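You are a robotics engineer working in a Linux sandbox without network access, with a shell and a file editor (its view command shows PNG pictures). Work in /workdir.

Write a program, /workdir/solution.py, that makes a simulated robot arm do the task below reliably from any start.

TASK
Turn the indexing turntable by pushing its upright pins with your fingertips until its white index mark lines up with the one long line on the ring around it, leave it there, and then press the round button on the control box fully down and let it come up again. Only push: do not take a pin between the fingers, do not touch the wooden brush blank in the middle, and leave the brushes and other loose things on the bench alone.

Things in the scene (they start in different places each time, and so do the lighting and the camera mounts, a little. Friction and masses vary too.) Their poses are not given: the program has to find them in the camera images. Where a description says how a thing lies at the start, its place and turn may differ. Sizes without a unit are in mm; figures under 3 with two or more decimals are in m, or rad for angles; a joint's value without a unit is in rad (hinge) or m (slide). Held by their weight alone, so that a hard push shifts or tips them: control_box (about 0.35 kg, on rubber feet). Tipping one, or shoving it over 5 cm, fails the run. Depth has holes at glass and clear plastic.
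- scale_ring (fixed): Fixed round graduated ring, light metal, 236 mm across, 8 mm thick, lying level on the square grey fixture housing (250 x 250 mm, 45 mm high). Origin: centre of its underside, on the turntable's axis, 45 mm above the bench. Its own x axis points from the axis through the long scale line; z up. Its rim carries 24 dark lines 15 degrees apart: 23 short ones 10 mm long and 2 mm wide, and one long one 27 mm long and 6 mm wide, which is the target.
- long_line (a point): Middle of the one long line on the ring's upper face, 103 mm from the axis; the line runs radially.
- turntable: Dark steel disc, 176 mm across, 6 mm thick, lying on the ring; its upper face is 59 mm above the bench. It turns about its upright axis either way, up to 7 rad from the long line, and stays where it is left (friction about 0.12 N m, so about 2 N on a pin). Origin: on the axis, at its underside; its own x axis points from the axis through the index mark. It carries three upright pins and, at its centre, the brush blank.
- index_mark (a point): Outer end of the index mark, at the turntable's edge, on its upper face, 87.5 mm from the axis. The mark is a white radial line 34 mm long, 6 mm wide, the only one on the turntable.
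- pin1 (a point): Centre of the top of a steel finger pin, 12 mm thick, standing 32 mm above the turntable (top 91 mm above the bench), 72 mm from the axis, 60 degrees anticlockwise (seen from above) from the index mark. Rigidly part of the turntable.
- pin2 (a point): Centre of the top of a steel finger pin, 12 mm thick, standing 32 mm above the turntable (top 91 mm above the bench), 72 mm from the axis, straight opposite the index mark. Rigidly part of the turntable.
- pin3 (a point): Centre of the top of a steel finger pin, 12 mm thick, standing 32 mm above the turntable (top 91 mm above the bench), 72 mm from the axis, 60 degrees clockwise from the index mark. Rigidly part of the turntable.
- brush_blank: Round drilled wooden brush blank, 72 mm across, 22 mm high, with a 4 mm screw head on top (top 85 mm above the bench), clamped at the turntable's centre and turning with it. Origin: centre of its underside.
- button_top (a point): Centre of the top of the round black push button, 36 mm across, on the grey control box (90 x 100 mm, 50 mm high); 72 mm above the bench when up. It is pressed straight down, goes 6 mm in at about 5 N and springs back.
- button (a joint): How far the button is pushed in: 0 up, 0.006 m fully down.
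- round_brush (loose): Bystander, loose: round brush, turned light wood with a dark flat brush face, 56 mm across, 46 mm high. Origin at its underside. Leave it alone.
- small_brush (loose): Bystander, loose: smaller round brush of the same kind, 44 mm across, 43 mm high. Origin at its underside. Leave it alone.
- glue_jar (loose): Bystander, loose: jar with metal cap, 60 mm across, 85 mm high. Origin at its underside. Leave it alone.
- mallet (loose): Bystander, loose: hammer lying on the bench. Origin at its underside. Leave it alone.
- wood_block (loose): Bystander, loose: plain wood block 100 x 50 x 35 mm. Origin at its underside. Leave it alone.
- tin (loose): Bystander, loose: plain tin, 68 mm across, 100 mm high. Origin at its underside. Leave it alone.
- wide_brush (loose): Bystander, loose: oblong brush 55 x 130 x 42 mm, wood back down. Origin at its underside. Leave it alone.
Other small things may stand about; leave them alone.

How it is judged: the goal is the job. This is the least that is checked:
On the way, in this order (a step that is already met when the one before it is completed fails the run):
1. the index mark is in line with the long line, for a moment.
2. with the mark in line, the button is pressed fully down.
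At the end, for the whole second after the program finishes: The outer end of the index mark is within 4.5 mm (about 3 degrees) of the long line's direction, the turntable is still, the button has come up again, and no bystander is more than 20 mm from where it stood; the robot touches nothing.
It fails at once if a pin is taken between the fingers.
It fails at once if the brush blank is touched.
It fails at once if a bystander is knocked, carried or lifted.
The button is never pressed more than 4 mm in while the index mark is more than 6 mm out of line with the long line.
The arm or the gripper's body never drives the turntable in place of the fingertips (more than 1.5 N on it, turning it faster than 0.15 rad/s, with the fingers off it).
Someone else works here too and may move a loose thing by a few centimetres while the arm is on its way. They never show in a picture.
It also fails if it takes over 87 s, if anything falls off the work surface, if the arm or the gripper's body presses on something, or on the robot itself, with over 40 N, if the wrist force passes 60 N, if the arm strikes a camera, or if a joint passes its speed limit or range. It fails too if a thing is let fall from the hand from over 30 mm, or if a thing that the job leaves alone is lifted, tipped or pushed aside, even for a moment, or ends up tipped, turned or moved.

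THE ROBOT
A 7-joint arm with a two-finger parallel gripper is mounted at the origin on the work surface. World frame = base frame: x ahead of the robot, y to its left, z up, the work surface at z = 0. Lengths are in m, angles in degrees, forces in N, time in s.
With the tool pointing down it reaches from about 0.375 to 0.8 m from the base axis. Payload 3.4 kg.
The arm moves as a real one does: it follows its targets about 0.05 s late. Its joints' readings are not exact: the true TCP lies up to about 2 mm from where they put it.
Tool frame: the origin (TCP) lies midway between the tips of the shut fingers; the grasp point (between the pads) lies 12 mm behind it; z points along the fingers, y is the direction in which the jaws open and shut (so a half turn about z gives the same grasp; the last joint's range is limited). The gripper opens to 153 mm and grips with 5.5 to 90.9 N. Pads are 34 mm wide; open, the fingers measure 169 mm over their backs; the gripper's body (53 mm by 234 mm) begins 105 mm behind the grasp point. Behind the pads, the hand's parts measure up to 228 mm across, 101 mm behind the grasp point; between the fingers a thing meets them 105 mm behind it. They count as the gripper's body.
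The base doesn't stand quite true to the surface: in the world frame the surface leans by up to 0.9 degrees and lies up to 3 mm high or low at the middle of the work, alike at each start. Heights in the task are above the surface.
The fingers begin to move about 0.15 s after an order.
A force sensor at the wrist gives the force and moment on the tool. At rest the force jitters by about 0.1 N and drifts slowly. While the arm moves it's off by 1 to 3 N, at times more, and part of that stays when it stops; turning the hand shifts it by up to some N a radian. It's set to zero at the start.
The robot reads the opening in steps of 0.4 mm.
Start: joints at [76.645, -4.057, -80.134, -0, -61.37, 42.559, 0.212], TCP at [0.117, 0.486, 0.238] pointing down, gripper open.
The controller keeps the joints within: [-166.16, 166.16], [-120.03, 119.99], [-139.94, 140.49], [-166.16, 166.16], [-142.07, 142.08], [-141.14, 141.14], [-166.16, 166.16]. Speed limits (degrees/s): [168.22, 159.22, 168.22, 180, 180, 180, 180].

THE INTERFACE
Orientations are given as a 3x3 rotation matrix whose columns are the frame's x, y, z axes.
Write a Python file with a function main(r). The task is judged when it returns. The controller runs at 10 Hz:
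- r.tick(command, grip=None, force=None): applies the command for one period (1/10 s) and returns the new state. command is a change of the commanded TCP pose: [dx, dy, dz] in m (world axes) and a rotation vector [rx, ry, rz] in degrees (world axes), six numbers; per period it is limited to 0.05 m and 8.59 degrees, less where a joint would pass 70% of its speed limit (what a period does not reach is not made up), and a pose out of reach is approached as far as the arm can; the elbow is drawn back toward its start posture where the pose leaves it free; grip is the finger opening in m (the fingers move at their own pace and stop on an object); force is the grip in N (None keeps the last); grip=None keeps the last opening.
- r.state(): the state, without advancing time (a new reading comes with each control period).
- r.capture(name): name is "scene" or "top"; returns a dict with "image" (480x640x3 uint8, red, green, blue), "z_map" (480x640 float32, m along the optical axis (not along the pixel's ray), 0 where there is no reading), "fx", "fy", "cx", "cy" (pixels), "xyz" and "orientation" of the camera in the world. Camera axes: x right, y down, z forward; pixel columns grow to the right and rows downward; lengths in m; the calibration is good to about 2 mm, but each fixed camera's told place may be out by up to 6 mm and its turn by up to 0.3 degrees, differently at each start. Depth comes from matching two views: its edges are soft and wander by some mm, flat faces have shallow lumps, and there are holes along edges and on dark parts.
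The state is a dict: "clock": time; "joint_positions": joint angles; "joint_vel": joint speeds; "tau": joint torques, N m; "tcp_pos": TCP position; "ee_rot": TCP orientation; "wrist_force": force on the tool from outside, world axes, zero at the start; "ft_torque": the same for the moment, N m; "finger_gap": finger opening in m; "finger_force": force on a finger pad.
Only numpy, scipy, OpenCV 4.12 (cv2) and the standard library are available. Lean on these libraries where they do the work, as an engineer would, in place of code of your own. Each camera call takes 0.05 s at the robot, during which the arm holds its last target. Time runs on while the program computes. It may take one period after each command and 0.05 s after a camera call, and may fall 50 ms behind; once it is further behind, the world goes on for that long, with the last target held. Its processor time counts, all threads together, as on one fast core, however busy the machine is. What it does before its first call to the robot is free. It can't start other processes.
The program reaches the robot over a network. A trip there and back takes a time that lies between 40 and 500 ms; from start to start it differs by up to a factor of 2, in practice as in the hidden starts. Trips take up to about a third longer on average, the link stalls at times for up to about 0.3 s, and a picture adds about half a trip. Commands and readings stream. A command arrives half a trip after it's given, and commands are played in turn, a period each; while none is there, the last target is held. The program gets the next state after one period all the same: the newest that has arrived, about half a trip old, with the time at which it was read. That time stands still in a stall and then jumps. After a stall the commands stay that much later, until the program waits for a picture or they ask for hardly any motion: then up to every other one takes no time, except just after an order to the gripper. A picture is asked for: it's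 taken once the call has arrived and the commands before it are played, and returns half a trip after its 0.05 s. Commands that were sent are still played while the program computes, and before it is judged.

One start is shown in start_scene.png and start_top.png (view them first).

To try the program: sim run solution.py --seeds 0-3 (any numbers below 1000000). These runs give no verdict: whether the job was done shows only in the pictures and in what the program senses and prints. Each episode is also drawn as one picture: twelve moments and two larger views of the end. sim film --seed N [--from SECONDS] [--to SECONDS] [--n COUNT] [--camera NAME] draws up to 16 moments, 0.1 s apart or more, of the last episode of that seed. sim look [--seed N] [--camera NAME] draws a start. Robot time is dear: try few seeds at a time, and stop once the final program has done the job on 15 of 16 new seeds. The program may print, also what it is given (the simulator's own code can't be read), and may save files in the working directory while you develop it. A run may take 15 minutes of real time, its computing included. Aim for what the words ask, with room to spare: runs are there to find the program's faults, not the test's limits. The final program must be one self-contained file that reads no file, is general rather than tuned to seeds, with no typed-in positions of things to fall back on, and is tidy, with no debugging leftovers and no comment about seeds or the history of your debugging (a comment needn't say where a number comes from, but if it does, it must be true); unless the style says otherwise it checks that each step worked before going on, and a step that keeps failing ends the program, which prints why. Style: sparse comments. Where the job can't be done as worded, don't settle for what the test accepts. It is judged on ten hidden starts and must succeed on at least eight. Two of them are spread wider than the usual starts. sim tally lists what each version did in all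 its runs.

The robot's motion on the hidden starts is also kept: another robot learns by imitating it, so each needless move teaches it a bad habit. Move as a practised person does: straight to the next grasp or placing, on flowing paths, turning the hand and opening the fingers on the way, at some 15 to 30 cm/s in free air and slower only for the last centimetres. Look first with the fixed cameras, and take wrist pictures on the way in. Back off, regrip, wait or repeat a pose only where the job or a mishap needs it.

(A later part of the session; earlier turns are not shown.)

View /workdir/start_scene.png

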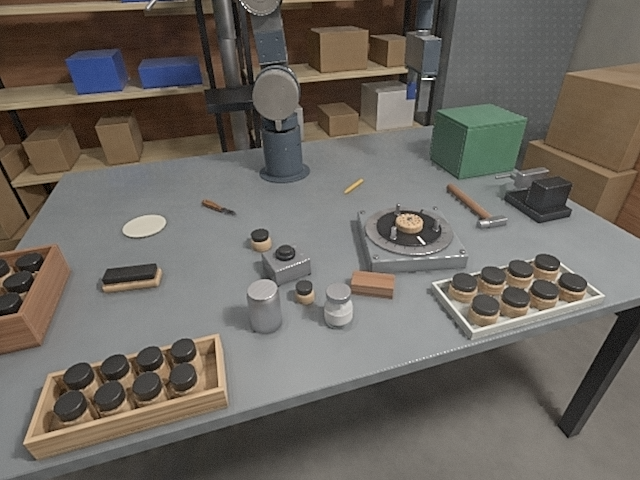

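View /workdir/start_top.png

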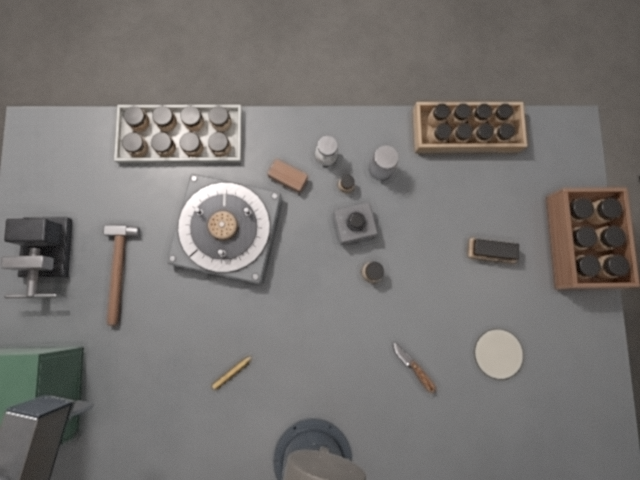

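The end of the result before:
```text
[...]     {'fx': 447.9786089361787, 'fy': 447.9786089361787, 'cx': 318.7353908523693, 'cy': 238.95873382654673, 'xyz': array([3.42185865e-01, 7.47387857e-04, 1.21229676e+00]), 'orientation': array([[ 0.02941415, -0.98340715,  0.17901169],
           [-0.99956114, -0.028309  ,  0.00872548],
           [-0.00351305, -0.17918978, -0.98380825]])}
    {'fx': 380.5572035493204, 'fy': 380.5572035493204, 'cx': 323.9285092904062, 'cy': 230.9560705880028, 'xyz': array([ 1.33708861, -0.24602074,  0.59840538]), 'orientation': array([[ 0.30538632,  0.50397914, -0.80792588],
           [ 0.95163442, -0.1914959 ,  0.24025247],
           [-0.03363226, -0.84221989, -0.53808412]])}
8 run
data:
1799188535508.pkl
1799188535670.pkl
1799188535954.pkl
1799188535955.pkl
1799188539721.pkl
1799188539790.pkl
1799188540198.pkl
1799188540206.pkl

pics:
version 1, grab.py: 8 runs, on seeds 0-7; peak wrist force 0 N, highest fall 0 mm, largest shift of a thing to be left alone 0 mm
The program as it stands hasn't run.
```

```bash
cd /workdir/data; i=0; for f in 35670 35954 35508 35955 39790 39721 40198 40206; do mv 17991885$f.pkl s$i.pkl; i=$((i+1)); done; cd ..
cat > v.py <<'E'
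import pickle,numpy as np,cv2
D=[pickle.load(open(f'data/s{i}.pkl','rb')) for i in range(8)]
def grid(L,n): return np.vstack([np.hstack(L[i:i+n]) for i in range(0,len(L),n)])
cv2.imwrite('pics/a.png',grid([d['top']['image'][60:380,40:600,::-1] for d in D[:8]]+[D[0]['top']['image'][60:380,40:600,::-1]*0],3))
cv2.imwrite('pics/b.png',grid([d['scene']['image'][100:420,40:600,::-1] for d in D[:8]]+[D[0]['top']['image'][60:380,40:600,::-1]*0],3))
def cloud(c):
    v,u=np.mgrid[:480,:640]; z=c['z_map']
    return np.stack([(u-c['cx'])/c['fx']*z,(v-c['cy'])/c['fy']*z,z],-1)@c['orientation'].T+c['xyz']
L=[]
for k,sl in (('top',np.s_[130:310,150:410]),('scene',np.s_[170:350,230:490])):
    c=D[0][k];P=cloud(c);h=cv2.applyColorMap(np.clip((P[...,2]+.01)/.12*255,0,255).astype('u1'),cv2.COLORMAP_TURBO);h[c['z_map']==0]=0
    L+=[cv2.resize(c['image'][sl][...,::-1],None,fx=3.5,fy=3.5,interpolation=cv2.INTER_CUBIC),cv2.resize(h[sl],None,fx=3.5,fy=3.5,interpolation=0)]
cv2.imwrite('pics/c.png',grid(L,2))
E
python3 v.py
```

View /workdir/pics/a.png

View /workdir/pics/b.png

View /workdir/pics/c.png

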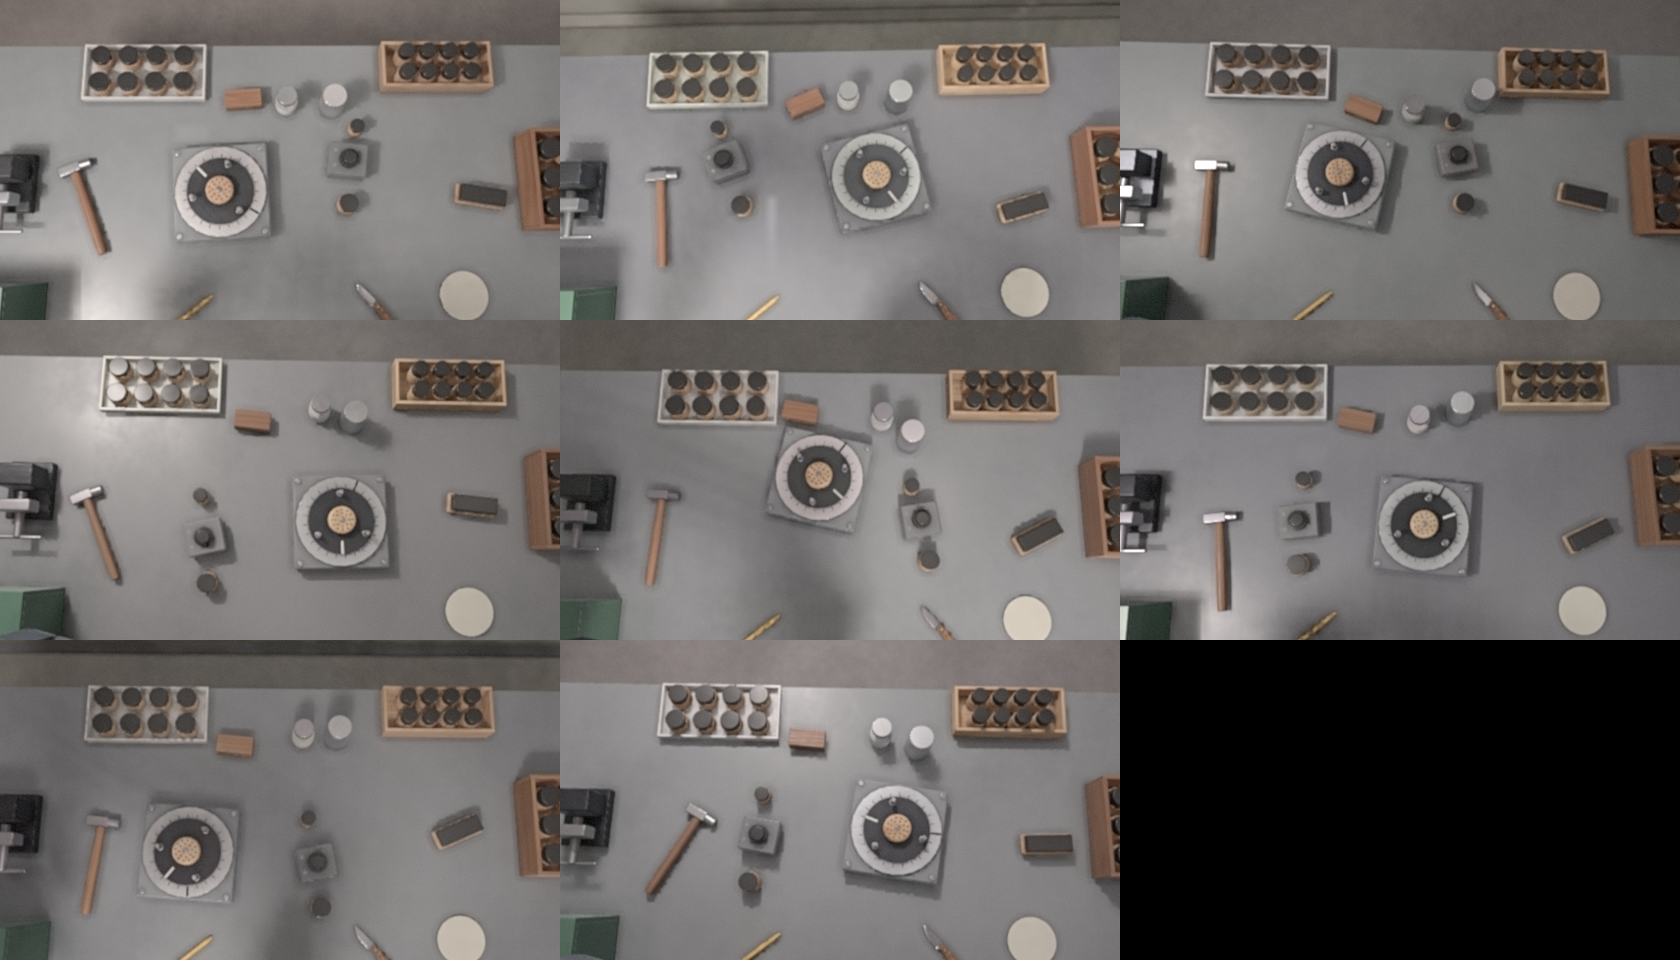

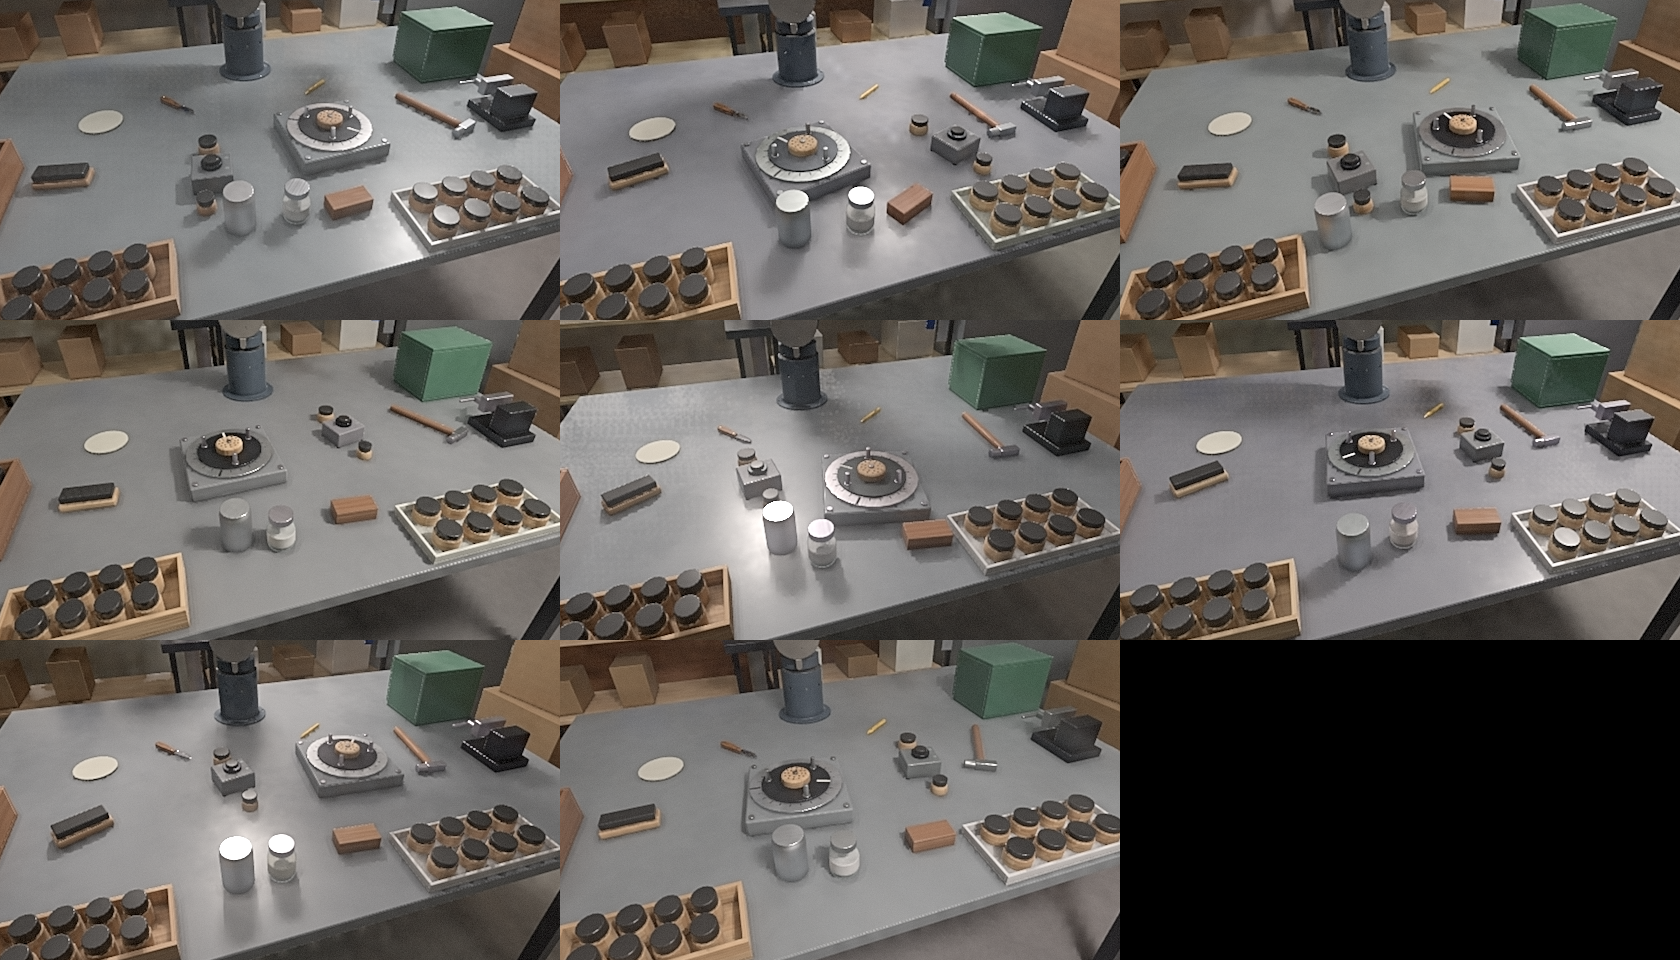

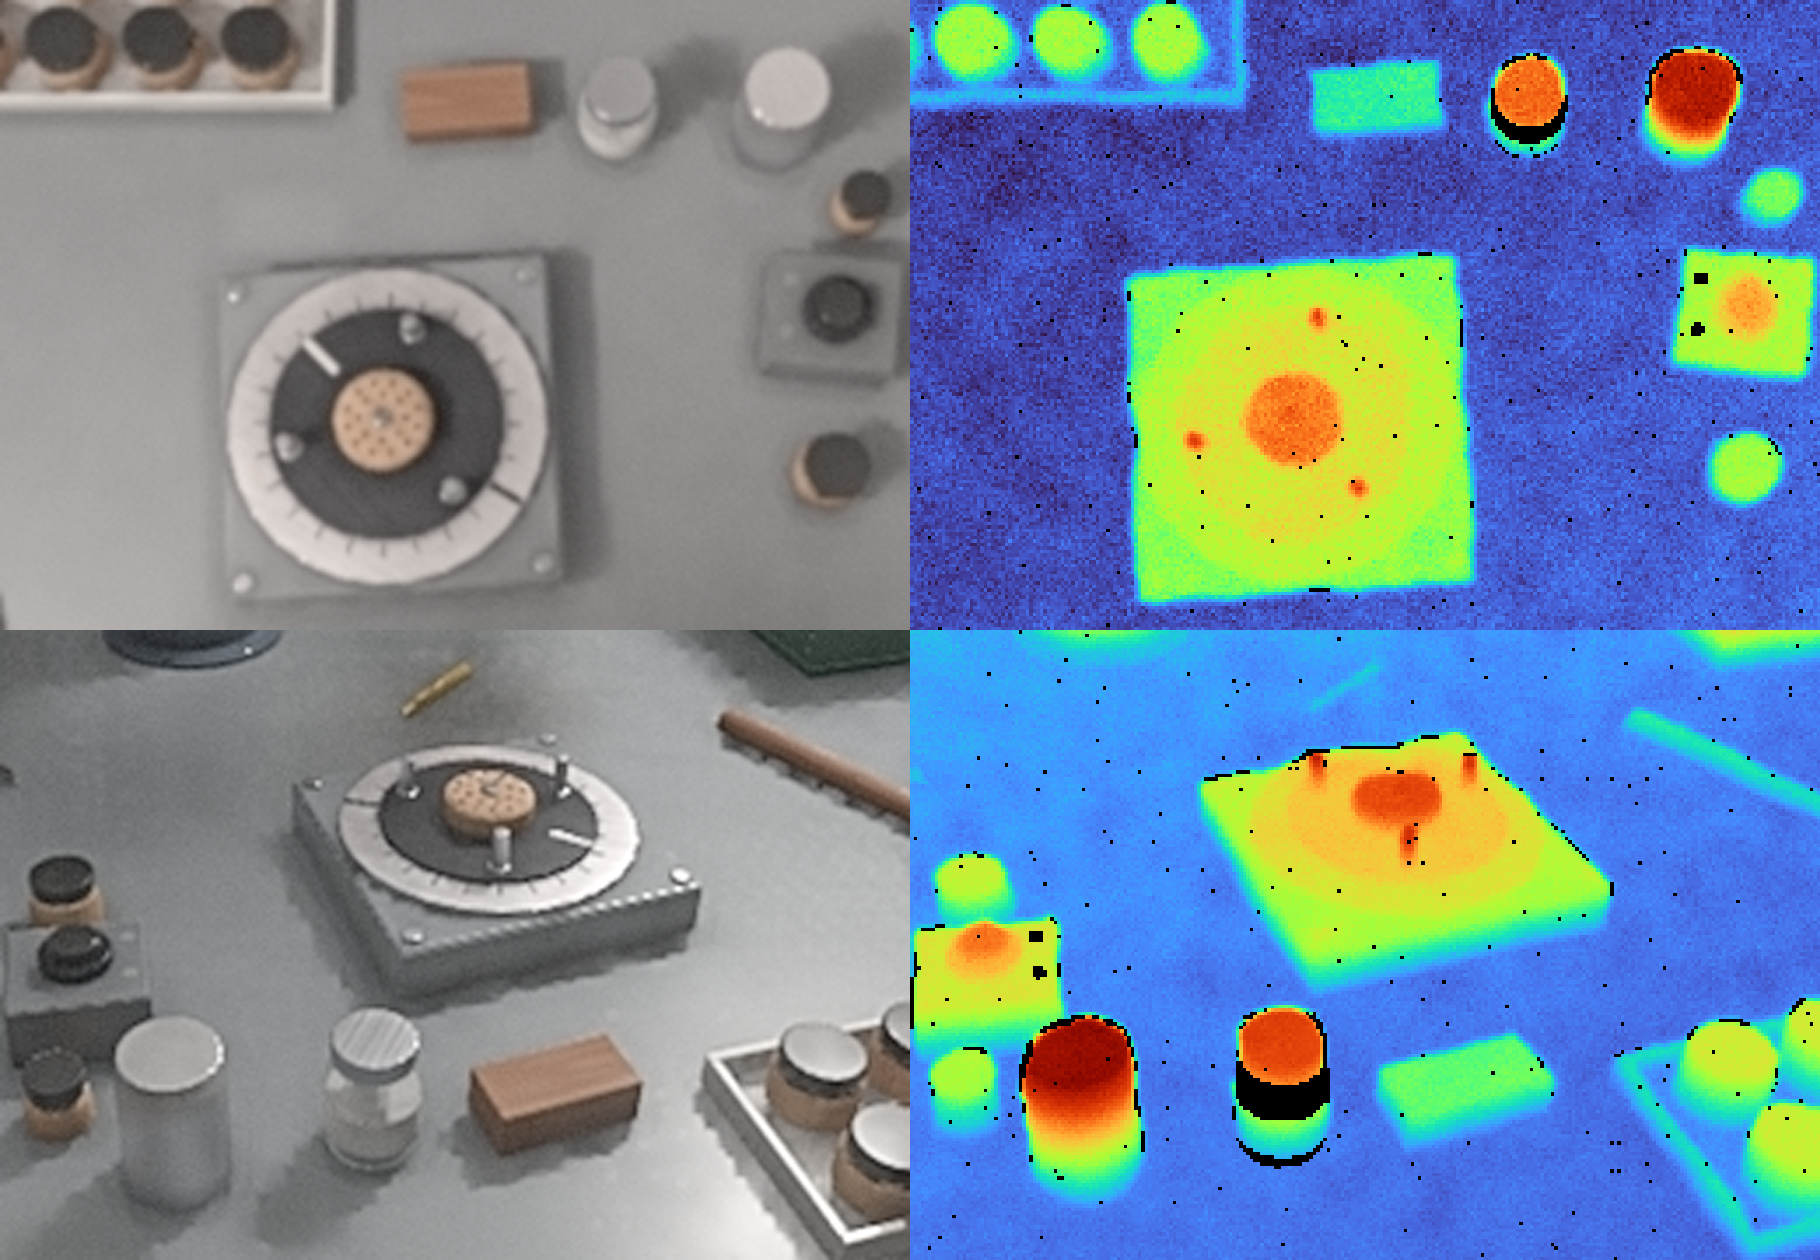

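```bash
cd /workdir; cat > perc.py <<'E'
"""Turn the indexing turntable to its long line with shut fingertips, then press the button."""
import cv2
import numpy as np
from scipy import ndimage, optimize
from scipy.spatial.transform import Rotation

cv2.setNumThreads(1)

# Sizes in m; heights are above the bench.
RING_H, DISC_H, PIN_H = 0.053, 0.059, 0.091
DISC_R, PIN_ORBIT, PIN_R = 0.088, 0.072, 0.006
PIN_ANGLES = np.radians([60, 180, -60])
BOX_H, BUTTON_H, BUTTON_TRAVEL = 0.050, 0.072, 0.006

CELL = 0.003
GRID_X, GRID_Y = np.arange(0.15, 1.0, CELL), np.arange(-0.75, 0.75, CELL)


class Failure(Exception):
    pass


def wrap(angle):
    return (angle + np.pi) % (2 * np.pi) - np.pi


def heading(angle):
    return np.stack([np.cos(angle), np.sin(angle)], -1)


def bearing(v):
    return np.arctan2(v[..., 1], v[..., 0])


class View:
    """One picture, with the bench plane as its camera sees it."""

    def __init__(self, shot, plane=None):
        self.origin, self.axes = np.asarray(shot["xyz"]), np.asarray(shot["orientation"])
        self.focal = np.array([shot["fx"], shot["fy"]])
        self.middle = np.array([shot["cx"], shot["cy"]])
        self.grey = cv2.cvtColor(shot["image"], cv2.COLOR_RGB2GRAY).astype(np.float32)
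        self.depth = cv2.medianBlur(shot["z_map"], 3)
        self.plane = self.fit_bench() if plane is None else plane

    def cloud(self, stride=1):
        v, u = np.nonzero(self.depth[::stride, ::stride])
        v, u = v * stride, u * stride
        z = self.depth[v, u, None]
        points = np.hstack([(np.c_[u, v] - self.middle) / self.focal * z, z]) @ self.axes.T + self.origin
        x, y = points[:, 0], points[:, 1]
        return points[(x > GRID_X[0]) & (x < GRID_X[-1]) & (y > GRID_Y[0]) & (y < GRID_Y[-1])]

    def fit_bench(self):
        points = self.cloud(4)
        terms, plane = np.c_[points[:, :2], np.ones(len(points))], np.zeros(3)
        for band in (0.025, 0.012, 0.006, 0.004):
            near = np.abs(terms @ plane - points[:, 2]) < band
            plane = np.linalg.lstsq(terms[near], points[near, 2], rcond=None)[0]
        return plane

    def project(self, xy, height):
        local = (above(self.plane, xy, height) - self.origin) @ self.axes
        pixel = local[..., :2] / local[..., 2:] * self.focal + self.middle
        return [pixel[..., 1], pixel[..., 0]], local[..., 2]

    def brightness(self, xy, height):
        return ndimage.map_coordinates(self.grey, self.project(xy, height)[0], order=1, mode="nearest")

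    def unhidden(self, xy, height):
        pixel, distance = self.project(xy, height)
        return ndimage.map_coordinates(self.depth, pixel, order=0) > distance - 0.015

    def height_map(self):
        """Highest reading in each grid cell, NaN where there is none."""
        points = self.cloud()
        cells = np.rint((points[:, :2] - [GRID_X[0], GRID_Y[0]]) / CELL).astype(int)
        heights = points[:, 2] - above(self.plane, points[:, :2], 0)[:, 2]
        grid = np.full((len(GRID_X), len(GRID_Y)), -1.0)
        np.maximum.at(grid, tuple(cells.T), heights)
        return np.where(grid > -0.05, grid, np.nan).astype(np.float32)


def above(plane, xy, height):
    z = xy @ plane[:2] + plane[2] + height
    return np.concatenate([xy, np.asarray(z)[..., None]], -1)


def match_profile(heights, bands, near=None, within=None):
    """Best place for a round shape made of (inner radius, outer radius, height) bands, and its score."""
    seen = np.isfinite(heights).astype(np.float32)
    score = np.ones_like(seen)
    for inner, outer, height in bands:
        n = int(outer / CELL)
        radius = np.hypot(*np.mgrid[-n:n + 1, -n:n + 1]) * CELL
        kernel = ((radius >= inner) & (radius <= outer)).astype(np.float32)
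        kernel /= kernel.sum()
        fits = np.nan_to_num(np.exp(-((heights - height) / 0.009) ** 2))
        score *= cv2.filter2D(fits, -1, kernel) / np.maximum(cv2.filter2D(seen, -1, kernel), 0.3)
    if near is not None:
        score[np.hypot(GRID_X[:, None] - near[0], GRID_Y - near[1]) > within] = 0
    i, j = np.unravel_index(score.argmax(), score.shape)
    return np.array([GRID_X[i], GRID_Y[j]]), score[i, j]


def fit_disc(view, centre):
    """Centre of the edge between the dark disc and the light ring."""
    rays = heading(np.radians(np.arange(0, 360, 2)))
    for span in (0.014, 0.007):
        radii = np.arange(DISC_R - span, DISC_R + span, 0.0004)
        # Where the disc's dark side faces the camera, the edge seen is the lower one.
        facing = rays @ (view.origin[:2] - centre) > DISC_R
        level = np.where(facing, RING_H, DISC_H)[:, None]
        xy = centre + rays[:, None] * radii[:, None]
        slope = ndimage.gaussian_filter1d(view.brightness(xy, level), 3, order=1, mode="nearest")
        edge = centre + rays * radii[slope.argmax(1), None]
        edge = edge[view.unhidden(edge, DISC_H)]
        fit = optimize.least_squares(lambda c: np.linalg.norm(edge - c[:2], axis=1) - c[2],
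                                     [*centre, DISC_R], loss="cauchy", f_scale=0.0007)
        centre = fit.x[:2]
    return centre, fit.x[2], np.mean(np.abs(fit.fun)<.0015)*len(edge)/180


def find_line(view, centre, radii, height, sign):
    """Direction and contrast of the one bright (sign 1) or dark (sign -1) line spanning the radii."""
    step = np.radians(0.25)
    angles = np.arange(0, 2 * np.pi, step)
    xy = centre + heading(angles)[:, None] * radii[:, None]
    value = ndimage.gaussian_filter1d(sign * view.brightness(xy, height), 0.0012 / radii.mean() / step, axis=0, mode="wrap")
    clear = view.unhidden(xy, height)
    side = int(0.008 / radii.mean() / step)
    left, right = np.roll(value, side, 0), np.roll(value, -side, 0)
    clear &= np.roll(clear, side, 0) & np.roll(clear, -side, 0)
    ridge = np.sort(np.where(clear, value - np.maximum(left, right), np.inf), axis=1)
    count = clear.sum(1)
    contrast = np.where(count >= 0.4 * len(radii), ridge[np.arange(len(angles)), count // 4], 0)
    best = contrast.argmax()
    window = best + np.arange(-side, side + 1)
    profile = value[window % len(angles)][:, clear[best]].mean(1)
    weight = np.maximum(profile - (0.3*profile.max() + 0.7*max(profile[0], profile[-1])), 0)
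    other=contrast[np.abs(wrap(angles-angles[best]))>.15].max()
    return wrap(np.average(window, weights=weight) * step), contrast[best], other, count[best]

FIXTURE = [(0.008, 0.030, 0.081), (0.043, 0.085, DISC_H), (0.092, 0.115, RING_H)]
BUTTON = [(0, 0.014, BUTTON_H), (0.030, 0.042, BOX_H)]
MARK_RADII=np.linspace(.057,.083,14)
LINE_RADII=np.linspace(.093,.113,11)
E
cat > t.py <<'E'
from perc import *
import pickle,time
np.set_printoptions(precision=1,suppress=True)
for i in range(8):
    d=pickle.load(open(f'data/s{i}.pkl','rb'))
    for k in('top','top2','scene'):
        t=time.time();v=View(d[k]);H=v.height_map();t1=time.time()
        c0,s=match_profile(H,FIXTURE);b,sb=match_profile(H,BUTTON);t2=time.time()
        c,R,q=fit_disc(v,c0)
        m=find_line(v,c,MARK_RADII,DISC_H,1);l=find_line(v,c,LINE_RADII,RING_H,-1)
        print(i,'%5s'%k,v.plane*1e3,'z%.1f'%(1e3*above(v.plane,np.array([.55,0]),0)[2]),c*1e3,(c0-c)*1e3,'s%.2f R%.1f q%.2f'%(s,R*1e3,q),(b-c)*1e3,'%.2f'%sb,'m %.1f %d/%d n%d'%(np.degrees(m[0]),*m[1:]),'l %.1f %d/%d n%d'%(np.degrees(l[0]),*l[1:]),'t %d %d %d'%(1e3*(t1-t),1e3*(t2-t1),1e3*(time.time()-t2)))
E
OMP_NUM_THREADS=1 python3 t.py
```

```bash
cd /workdir; cat > probe.py <<'E'
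import numpy as np, pickle
from scipy.spatial.transform import Rotation as Ro
def main(r):
    s=r.state(); p=s['tcp_pos'].copy(); yaw=np.degrees(np.arctan2(s['ee_rot'][1,0],s['ee_rot'][0,0])); log=[];shots=[]
    for tgt,y,n in (([.6,0,.16],-180,30),([.72,-.08,.16],-270,18),([.42,-.1,.16],-120,25)):
        u=np.linspace(0,1,n+1);u=np.diff(u*u*(3-2*u))
        for k in u: log.append(r.tick([*(k*(tgt-p)),0,0,k*(y-yaw)],grip=0))
        p=np.array(tgt);yaw=y
        for k in range(5): log.append(r.tick([0]*6))
        shots.append((r.capture('scene'),r.capture('top'),r.state()))
    pickle.dump((log,shots),open('/workdir/data/probe.pkl','wb'))
    np.set_printoptions(precision=1,suppress=True,linewidth=200)
    for s in log[::2]: print('%.2f'%s['clock'],s['tcp_pos']*1e3,s['joint_positions'],s['wrist_force'],'%.3f'%s['finger_gap'],s['finger_force'])
E
sim run probe.py --seeds 0; python3 - <<'E'
import pickle,cv2,numpy as np
log,sh=pickle.load(open('/workdir/data/probe.pkl','rb'))
cv2.imwrite('/workdir/pics/a.png',np.vstack([np.hstack([cv2.resize(s[0]['image'][40:280,160:480,::-1],None,fx=2,fy=2,interpolation=2) for s in sh]),np.hstack([s[1]['image'][...,::-1] for s in sh])]))
E
```

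View /workdir/pics/a.png

```text
0   top [-7.9 -7.1  6.1] z1.8 [528.3 138.4] [-0.3  2.6] s0.88 R86.7 q0.98 [  83.7 -336.4] 0.95 m 44.9 112/22 n14 l -121.0 69/2 n11 t 72 88 19
0  top2 [-7.8 -6.9  6.1] z1.8 [528.4 138.4] [ 2.6 -0.4] s0.89 R86.7 q0.99 [  83.6 -336.4] 0.94 m 45.0 111/22 n14 l -121.0 68/1 n11 t 59 82 17
0 scene [-12.4  -4.3  16.5] z9.7 [524.3 135.9] [-2.3  2.1] s0.85 R85.8 q0.78 [  81.7 -333.9] 0.95 m 46.2 89/29 n14 l -121.3 41/3 n11 t 48 82 20
1   top [-8.7 -3.6  3.3] z-1.5 [562.  -97.3] [2.  1.3] s0.88 R87.1 q0.96 [ 53.  409.3] 0.95 m -143.8 89/11 n14 l -47.6 59/1 n11 t 53 82 16
1  top2 [-8.5 -3.5  3.2] z-1.5 [562.  -97.3] [2.  1.3] s0.89 R87.1 q0.97 [ 56.  409.3] 0.91 m -143.8 87/11 n14 l -47.6 60/1 n11 t 53 64 13
1 scene [-6.8 -5.   0.9] z-2.9 [ 568.  -107.5] [-1.  -0.5] s0.87 R86.5 q0.84 [ 50.  410.5] 0.95 m -144.8 120/7 n14 l -47.6 93/6 n11 t 37 60 13
2   top [-4.2 -7.8  6.3] z3.9 [573.4 144.5] [2.6 2.5] s0.88 R86.8 q0.92 [  56.6 -312.5] 0.95 m -167.0 103/7 n14 l -35.4 51/4 n11 t 40 59 13
2  top2 [-3.8 -7.8  6.1] z4.0 [573.3 144.5] [2.7 2.5] s0.89 R86.8 q0.93 [  56.7 -315.5] 0.93 m -167.0 104/4 n14 l -35.4 51/5 n11 t 33 61 13
2 scene [-7.8 -3.   4.2] z-0.1 [569.8 145.8] [-5.8  1.2] s0.84 R85.6 q0.73 [  51.2 -313.8] 0.93 m -167.3 200/11 n6 l -36.1 54/3 n11 t 38 75 21
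3   top [ -7.4 -11.7  10.7] z6.6 [ 483.1 -151. ] [-0.1  1. ] s0.90 R86.7 q0.90 [-48.1 358. ] 0.94 m -177.6 110/15 n14 l -22.2 49/4 n11 t 44 71 16
3  top2 [ -7.9 -11.7  11. ] z6.7 [ 483.1 -151. ] [2.9 1. ] s0.89 R86.7 q0.91 [-48.1 358. ] 0.94 m -177.6 111/13 n14 l -22.2 49/3 n11 t 36 73 15
3 scene [-7.2 -9.9  3.3] z-0.7 [ 487.4 -148.4] [-4.4 -1.6] s0.84 R85.9 q0.72 [-55.4 358.4] 0.93 m 5.8 26/9 n12 l -22.6 65/2 n11 t 38 76 15
4   top [-8.9 -8.7  4.2] z-0.7 [619.7  60.6] [ 1.3 -0.6] s0.88 R86.4 q0.94 [-112.7 -273.6] 0.93 m -132.9 89/17 n14 l -37.0 67/2 n11 t 45 72 15
4  top2 [-9.2 -8.5  4.5] z-0.6 [619.6  60.6] [ 1.4 -0.6] s0.86 R86.4 q0.94 [-112.6 -270.6] 0.92 m -132.9 90/15 n14 l -37.0 67/2 n11 t 38 69 15
4 scene [-11.3  -7.3  11.1] z4.8 [621.6  61.4] [-3.6 -1.4] s0.87 R86.4 q0.87 [-114.6 -274.4] 0.93 m -133.6 72/6 n14 l -36.9 133/2 n11 t 41 70 13
5   top [-7.4 -7.9  3.1] z-1.0 [479.  -73.5] [1.  1.5] s0.90 R86.7 q0.94 [ 16.  331.5] 0.94 m -71.5 112/10 n14 l -29.6 58/1 n11 t 44 73 15
5  top2 [-7.1 -7.9  2.9] z-1.0 [479.1 -73.5] [0.9 1.5] s0.89 R86.7 q0.96 [ 15.9 328.5] 0.95 m -71.5 112/10 n14 l -29.6 58/1 n11 t 39 72 12
5 scene [-10.9 -10.1   9.8] z3.8 [485.2 -77.5] [-5.2 -0.5] s0.85 R85.7 q0.77 [ 12.8 329.5] 0.91 m -72.2 158/23 n14 l -29.4 64/2 n11 t 39 67 12
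6   top [ -6.7 -12.7   3.4] z-0.3 [473.2 222.2] [ 0.8 -0.2] s0.91 R87.0 q0.97 [ -20.2 -339.2] 0.92 m 141.6 105/9 n14 l -178.0 59/1 n11 t 38 69 12
6  top2 [ -6.7 -12.8   3.3] z-0.4 [473.2 222.3] [ 0.8 -0.3] s0.90 R87.0 q0.95 [ -23.2 -339.3] 0.93 m 141.6 104/10 n14 l -178.0 60/3 n11 t 41 72 16
6 scene [-6.5 -8.1  5. ] z1.4 [478.4 222. ] [-4.4  0. ] s0.83 R85.6 q0.77 [ -25.4 -336. ] 0.91 m 142.1 128/8 n6 l -27.7 3/2 n11 t 41 77 16
7   top [-4.3 -9.4  0. ] z-2.3 [ 530.2 -139.6] [ 0.8 -1.4] s0.89 R87.0 q0.87 [-20.2 361.6] 0.95 m 68.4 97/6 n14 l -94.5 63/3 n11 t 40 74 17
7  top2 [-4.4 -9.3  0.1] z-2.3 [ 530.2 -139.6] [0.8 1.6] s0.90 R87.0 q0.89 [-20.2 361.6] 0.93 m 68.4 97/5 n14 l -94.5 64/2 n11 t 40 64 13
7 scene [-11.4  -7.1   9.1] z2.8 [ 530.5 -135.3] [-2.5  0.3] s0.85 R86.1 q0.86 [-23.5 357.3] 0.89 m 69.7 138/16 n14 l -95.6 43/2 n11 t 36 63 12
```

```text
seed 0: ran (11.72 s)
  peaks (forces smoothed over 0.04 s; joint_speed as a share of its limit): {'wrist_N': 0.93, 'joint_speed': 0.49}
  printed:
    0.03 [117.2 485.6 237.8] [ 76.6  -4.  -80.2   0.  -61.4  42.6   0.2] [ 0.2  0.1 -0. ] 0.153 0.0
    0.23 [118.8 484.3 237.8] [ 76.4  -4.2 -80.4   0.  -61.5  42.5   0.2] [-1.4  0.6 -0.3] 0.153 0.0
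    0.43 [131.  471.7 236. ] [ 74.7  -5.7 -81.8  -0.  -62.1  41.8   0.4] [-0.4 -0.6  0.2] 0.116 0.0
    0.62 [150.4 452.7 233.2] [ 71.8  -7.9 -84.    0.  -63.1  40.8   0.6] [-1.   0.7 -0.4] 0.074 0.0
    0.83 [182.  420.5 228. ] [ 66.8 -11.  -87.1   0.  -64.5  39.4   0.7] [-1.4 -0.2  0.3] 0.028 0.0
    1.03 [219.2 382.9 222. ] [ 60.5 -13.8 -90.1   0.  -65.7  38.    0.2] [0.5 0.9 0.8] 0.001 0.0
    1.22 [258.  343.7 215.8] [ 53.4 -15.8 -92.3  -0.  -66.5  36.9  -0.7] [ 2.   0.3 -1. ] 0.000 0.0
    1.43 [307.5 293.2 207.8] [ 43.9 -16.6 -93.9  -0.  -66.8  36.   -2.3] [ 1.5 -1.4 -0.7] 0.000 0.0
    1.62 [353.  246.6 200.6] [ 35.2 -15.7 -94.   -0.  -66.1  35.6  -3.7] [1.7 0.4 1.1] 0.000 0.0
    1.83 [403.2 196.3 192.1] [ 26.2 -12.7 -92.7  -0.  -64.4  35.6  -4.7] [ 1.8 -0.8 -0.1] 0.000 0.0
    2.04 [451.4 147.5 184.3] [ 18.3  -8.2 -89.9  -0.  -62.1  36.3  -4.9] [ 3.1 -1.3 -0.4] 0.000 0.0
    2.23 [492.5 106.  177.6] [ 12.4  -3.3 -86.4  -0.  -59.6  37.3  -4.3] [ 2.  -1.3  0.3] 0.000 0.0
    2.43 [530.6  67.7 171.5] [  7.5   1.9 -82.3  -0.  -57.1  38.7  -3.2] [ 2.7 -2.  -1.1] 0.000 0.0
    2.63 [561.9  36.2 166.4] [  3.9   6.6 -78.3  -0.  -54.9  40.2  -1.9] [ 2.5 -2.8 -0.1] 0.000 0.0
    2.83 [584.9  13.3 162.8] [  1.5  10.3 -74.9  -0.  -53.2  41.5  -0.7] [ 2.7 -2.4 -0.1] 0.000 0.0
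    3.03 [598.    1.8 160.9] [  0.4  12.5 -72.9  -0.  -52.2  42.4   0.1] [ 3.  -3.3  0.3] 0.000 0.0
    3.23 [600.    0.3 160.6] [  0.2  12.9 -72.6  -0.  -52.   42.6   0.2] [ 2.2 -2.9 -0.5] 0.000 0.0
    3.43 [599.9   0.4 160.8] [  0.2  12.8 -72.6  -0.  -52.   42.6   0.2] [ 2.2 -2.6 -0.2] 0.000 0.0
    4.16 [600.2   0.5 160.7] [  0.2  12.9 -72.5  -0.  -52.   42.6   0.4] [ 1.9 -3.  -0.1] 0.000 0.0
    4.37 [604.4  -1.8 160.7] [  0.   13.6 -71.7  -0.  -51.8  42.9   3.4] [ 1.3 -2.3 -0.6] 0.000 0.0
    4.57 [615.2  -9.1 160.7] [ -0.7  15.5 -69.8  -0.  -51.   43.8  11. ] [ 2.4 -2.7 -0.6] 0.000 0.0
    4.77 [631.4 -20.  160.6] [ -1.6  18.3 -66.8  -0.  -49.7  45.3  22. ] [ 0.8 -4.7  0.2] 0.000 0.0
    4.96 [649.6 -32.1 160.5] [ -2.7  21.5 -63.2  -0.  -48.3  47.   34.3] [ 2.  -4.5  0.1] 0.000 0.0
    5.17 [670.4 -46.  160.5] [ -3.8  25.3 -58.9  -0.  -46.6  49.3  49. ] [ 0.7 -6.6 -0.9] 0.000 0.0
    5.37 [688.8 -58.2 160.4] [ -4.7  28.8 -54.9  -0.  -44.9  51.4  61.7] [ 0.4 -5.2  0.2] 0.000 0.0
    5.57 [705.  -69.  160.3] [ -5.4  32.  -51.1  -0.  -43.4  53.5  72.9] [-0.4 -6.2  0.5] 0.000 0.0
    5.77 [716.3 -76.5 160.3] [ -5.9  34.3 -48.4  -0.  -42.2  55.1  80.7] [ 0.1 -6.  -0. ] 0.000 0.0
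    5.97 [720.6 -79.5 160.2] [ -6.1  35.1 -47.3  -0.  -41.7  55.8  83.7] [-0.1 -5.9  0.2] 0.000 0.0
    6.16 [719.9 -79.4 160.3] [ -6.1  35.  -47.5  -0.  -41.6  55.9  83.8] [-0.6 -5.3 -0.3] 0.000 0.0
    6.90 [720.1 -79.7 160.7] [ -6.2  35.  -47.5  -0.  -41.5  56.   83.8] [-0.6 -5.4 -0.1] 0.000 0.0
    7.10 [718.7 -79.8 160.7] [ -6.2  34.6 -47.9  -0.  -41.7  55.7  82.6] [ 0.3 -5.   0.3] 0.000 0.0
    7.30 [707.7 -80.5 160.4] [ -6.3  32.6 -50.4  -0.  -42.7  54.3  77. ] [ 0.3 -5.7 -0.5] 0.000 0.0
    7.50 [687.6 -81.8 160.5] [ -6.6  28.9 -54.8  -0.  -44.4  51.9  66.9] [ 0.6 -5.   0.3] 0.000 0.0
    7.70 [660.9 -83.6 160.5] [ -7.   24.1 -60.3  -0.  -46.6  48.9  53.2] [ 1.  -4.4 -1. ] 0.000 0.0
    7.90 [630.9 -85.6 160.6] [ -7.6  19.  -66.   -0.  -49.   46.   37.6] [ 2.  -3.3  0.7] 0.000 0.0
    8.10 [595.9 -87.8 160.5] [ -8.2  13.2 -72.2  -0.  -51.6  42.9  20. ] [ 2.2 -3.7  0.4] 0.000 0.0
    8.30 [560.  -90.2 160.6] [ -9.    7.4 -78.2  -0.  -54.3  40.2   2. ] [ 3.  -3.5 -0.1] 0.000 0.0
    8.50 [524.5 -92.5 160.6] [ -9.8   1.7 -83.7  -0.  -56.8  37.8 -16. ] [ 2.1 -1.9 -0.1] 0.000 0.0
    8.69 [492.8 -94.6 160.6] [-10.7  -3.4 -88.4  -0.  -59.2  35.8 -32.7] [ 1.6 -1.9 -0.2] 0.000 0.0
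    8.90 [462.6 -96.6 160.7] [-11.6  -8.3 -92.7  -0.  -61.5  34.2 -48.6] [ 1.4 -1.9 -0.4] 0.000 0.0
    9.10 [439.8 -98.2 160.8] [-12.3 -12.  -95.8  -0.  -63.2  33.1 -60.7] [ 0.3 -0.7 -0.3] 0.000 0.0
    9.30 [424.9 -99.2 160.8] [-12.9 -14.5 -97.7  -0.  -64.4  32.4 -68.7] [ 0.5 -0.6 -0.5] 0.000 0.0
    9.45 [420.1 -99.5 160.9] [-13.1 -15.3 -98.3  -0.  -64.8  32.2 -71.3] [ 0.3 -0.2  0. ] 0.000 0.0
    9.70 [420.2 -99.7 160.6] [-13.1 -15.2 -98.3  -0.  -64.8  32.1 -71.7] [ 0.8 -0.6 -0.1] 0.000 0.0
seed 0 drawn, picture: /workdir/pics/film_9_0.png
1 run
```

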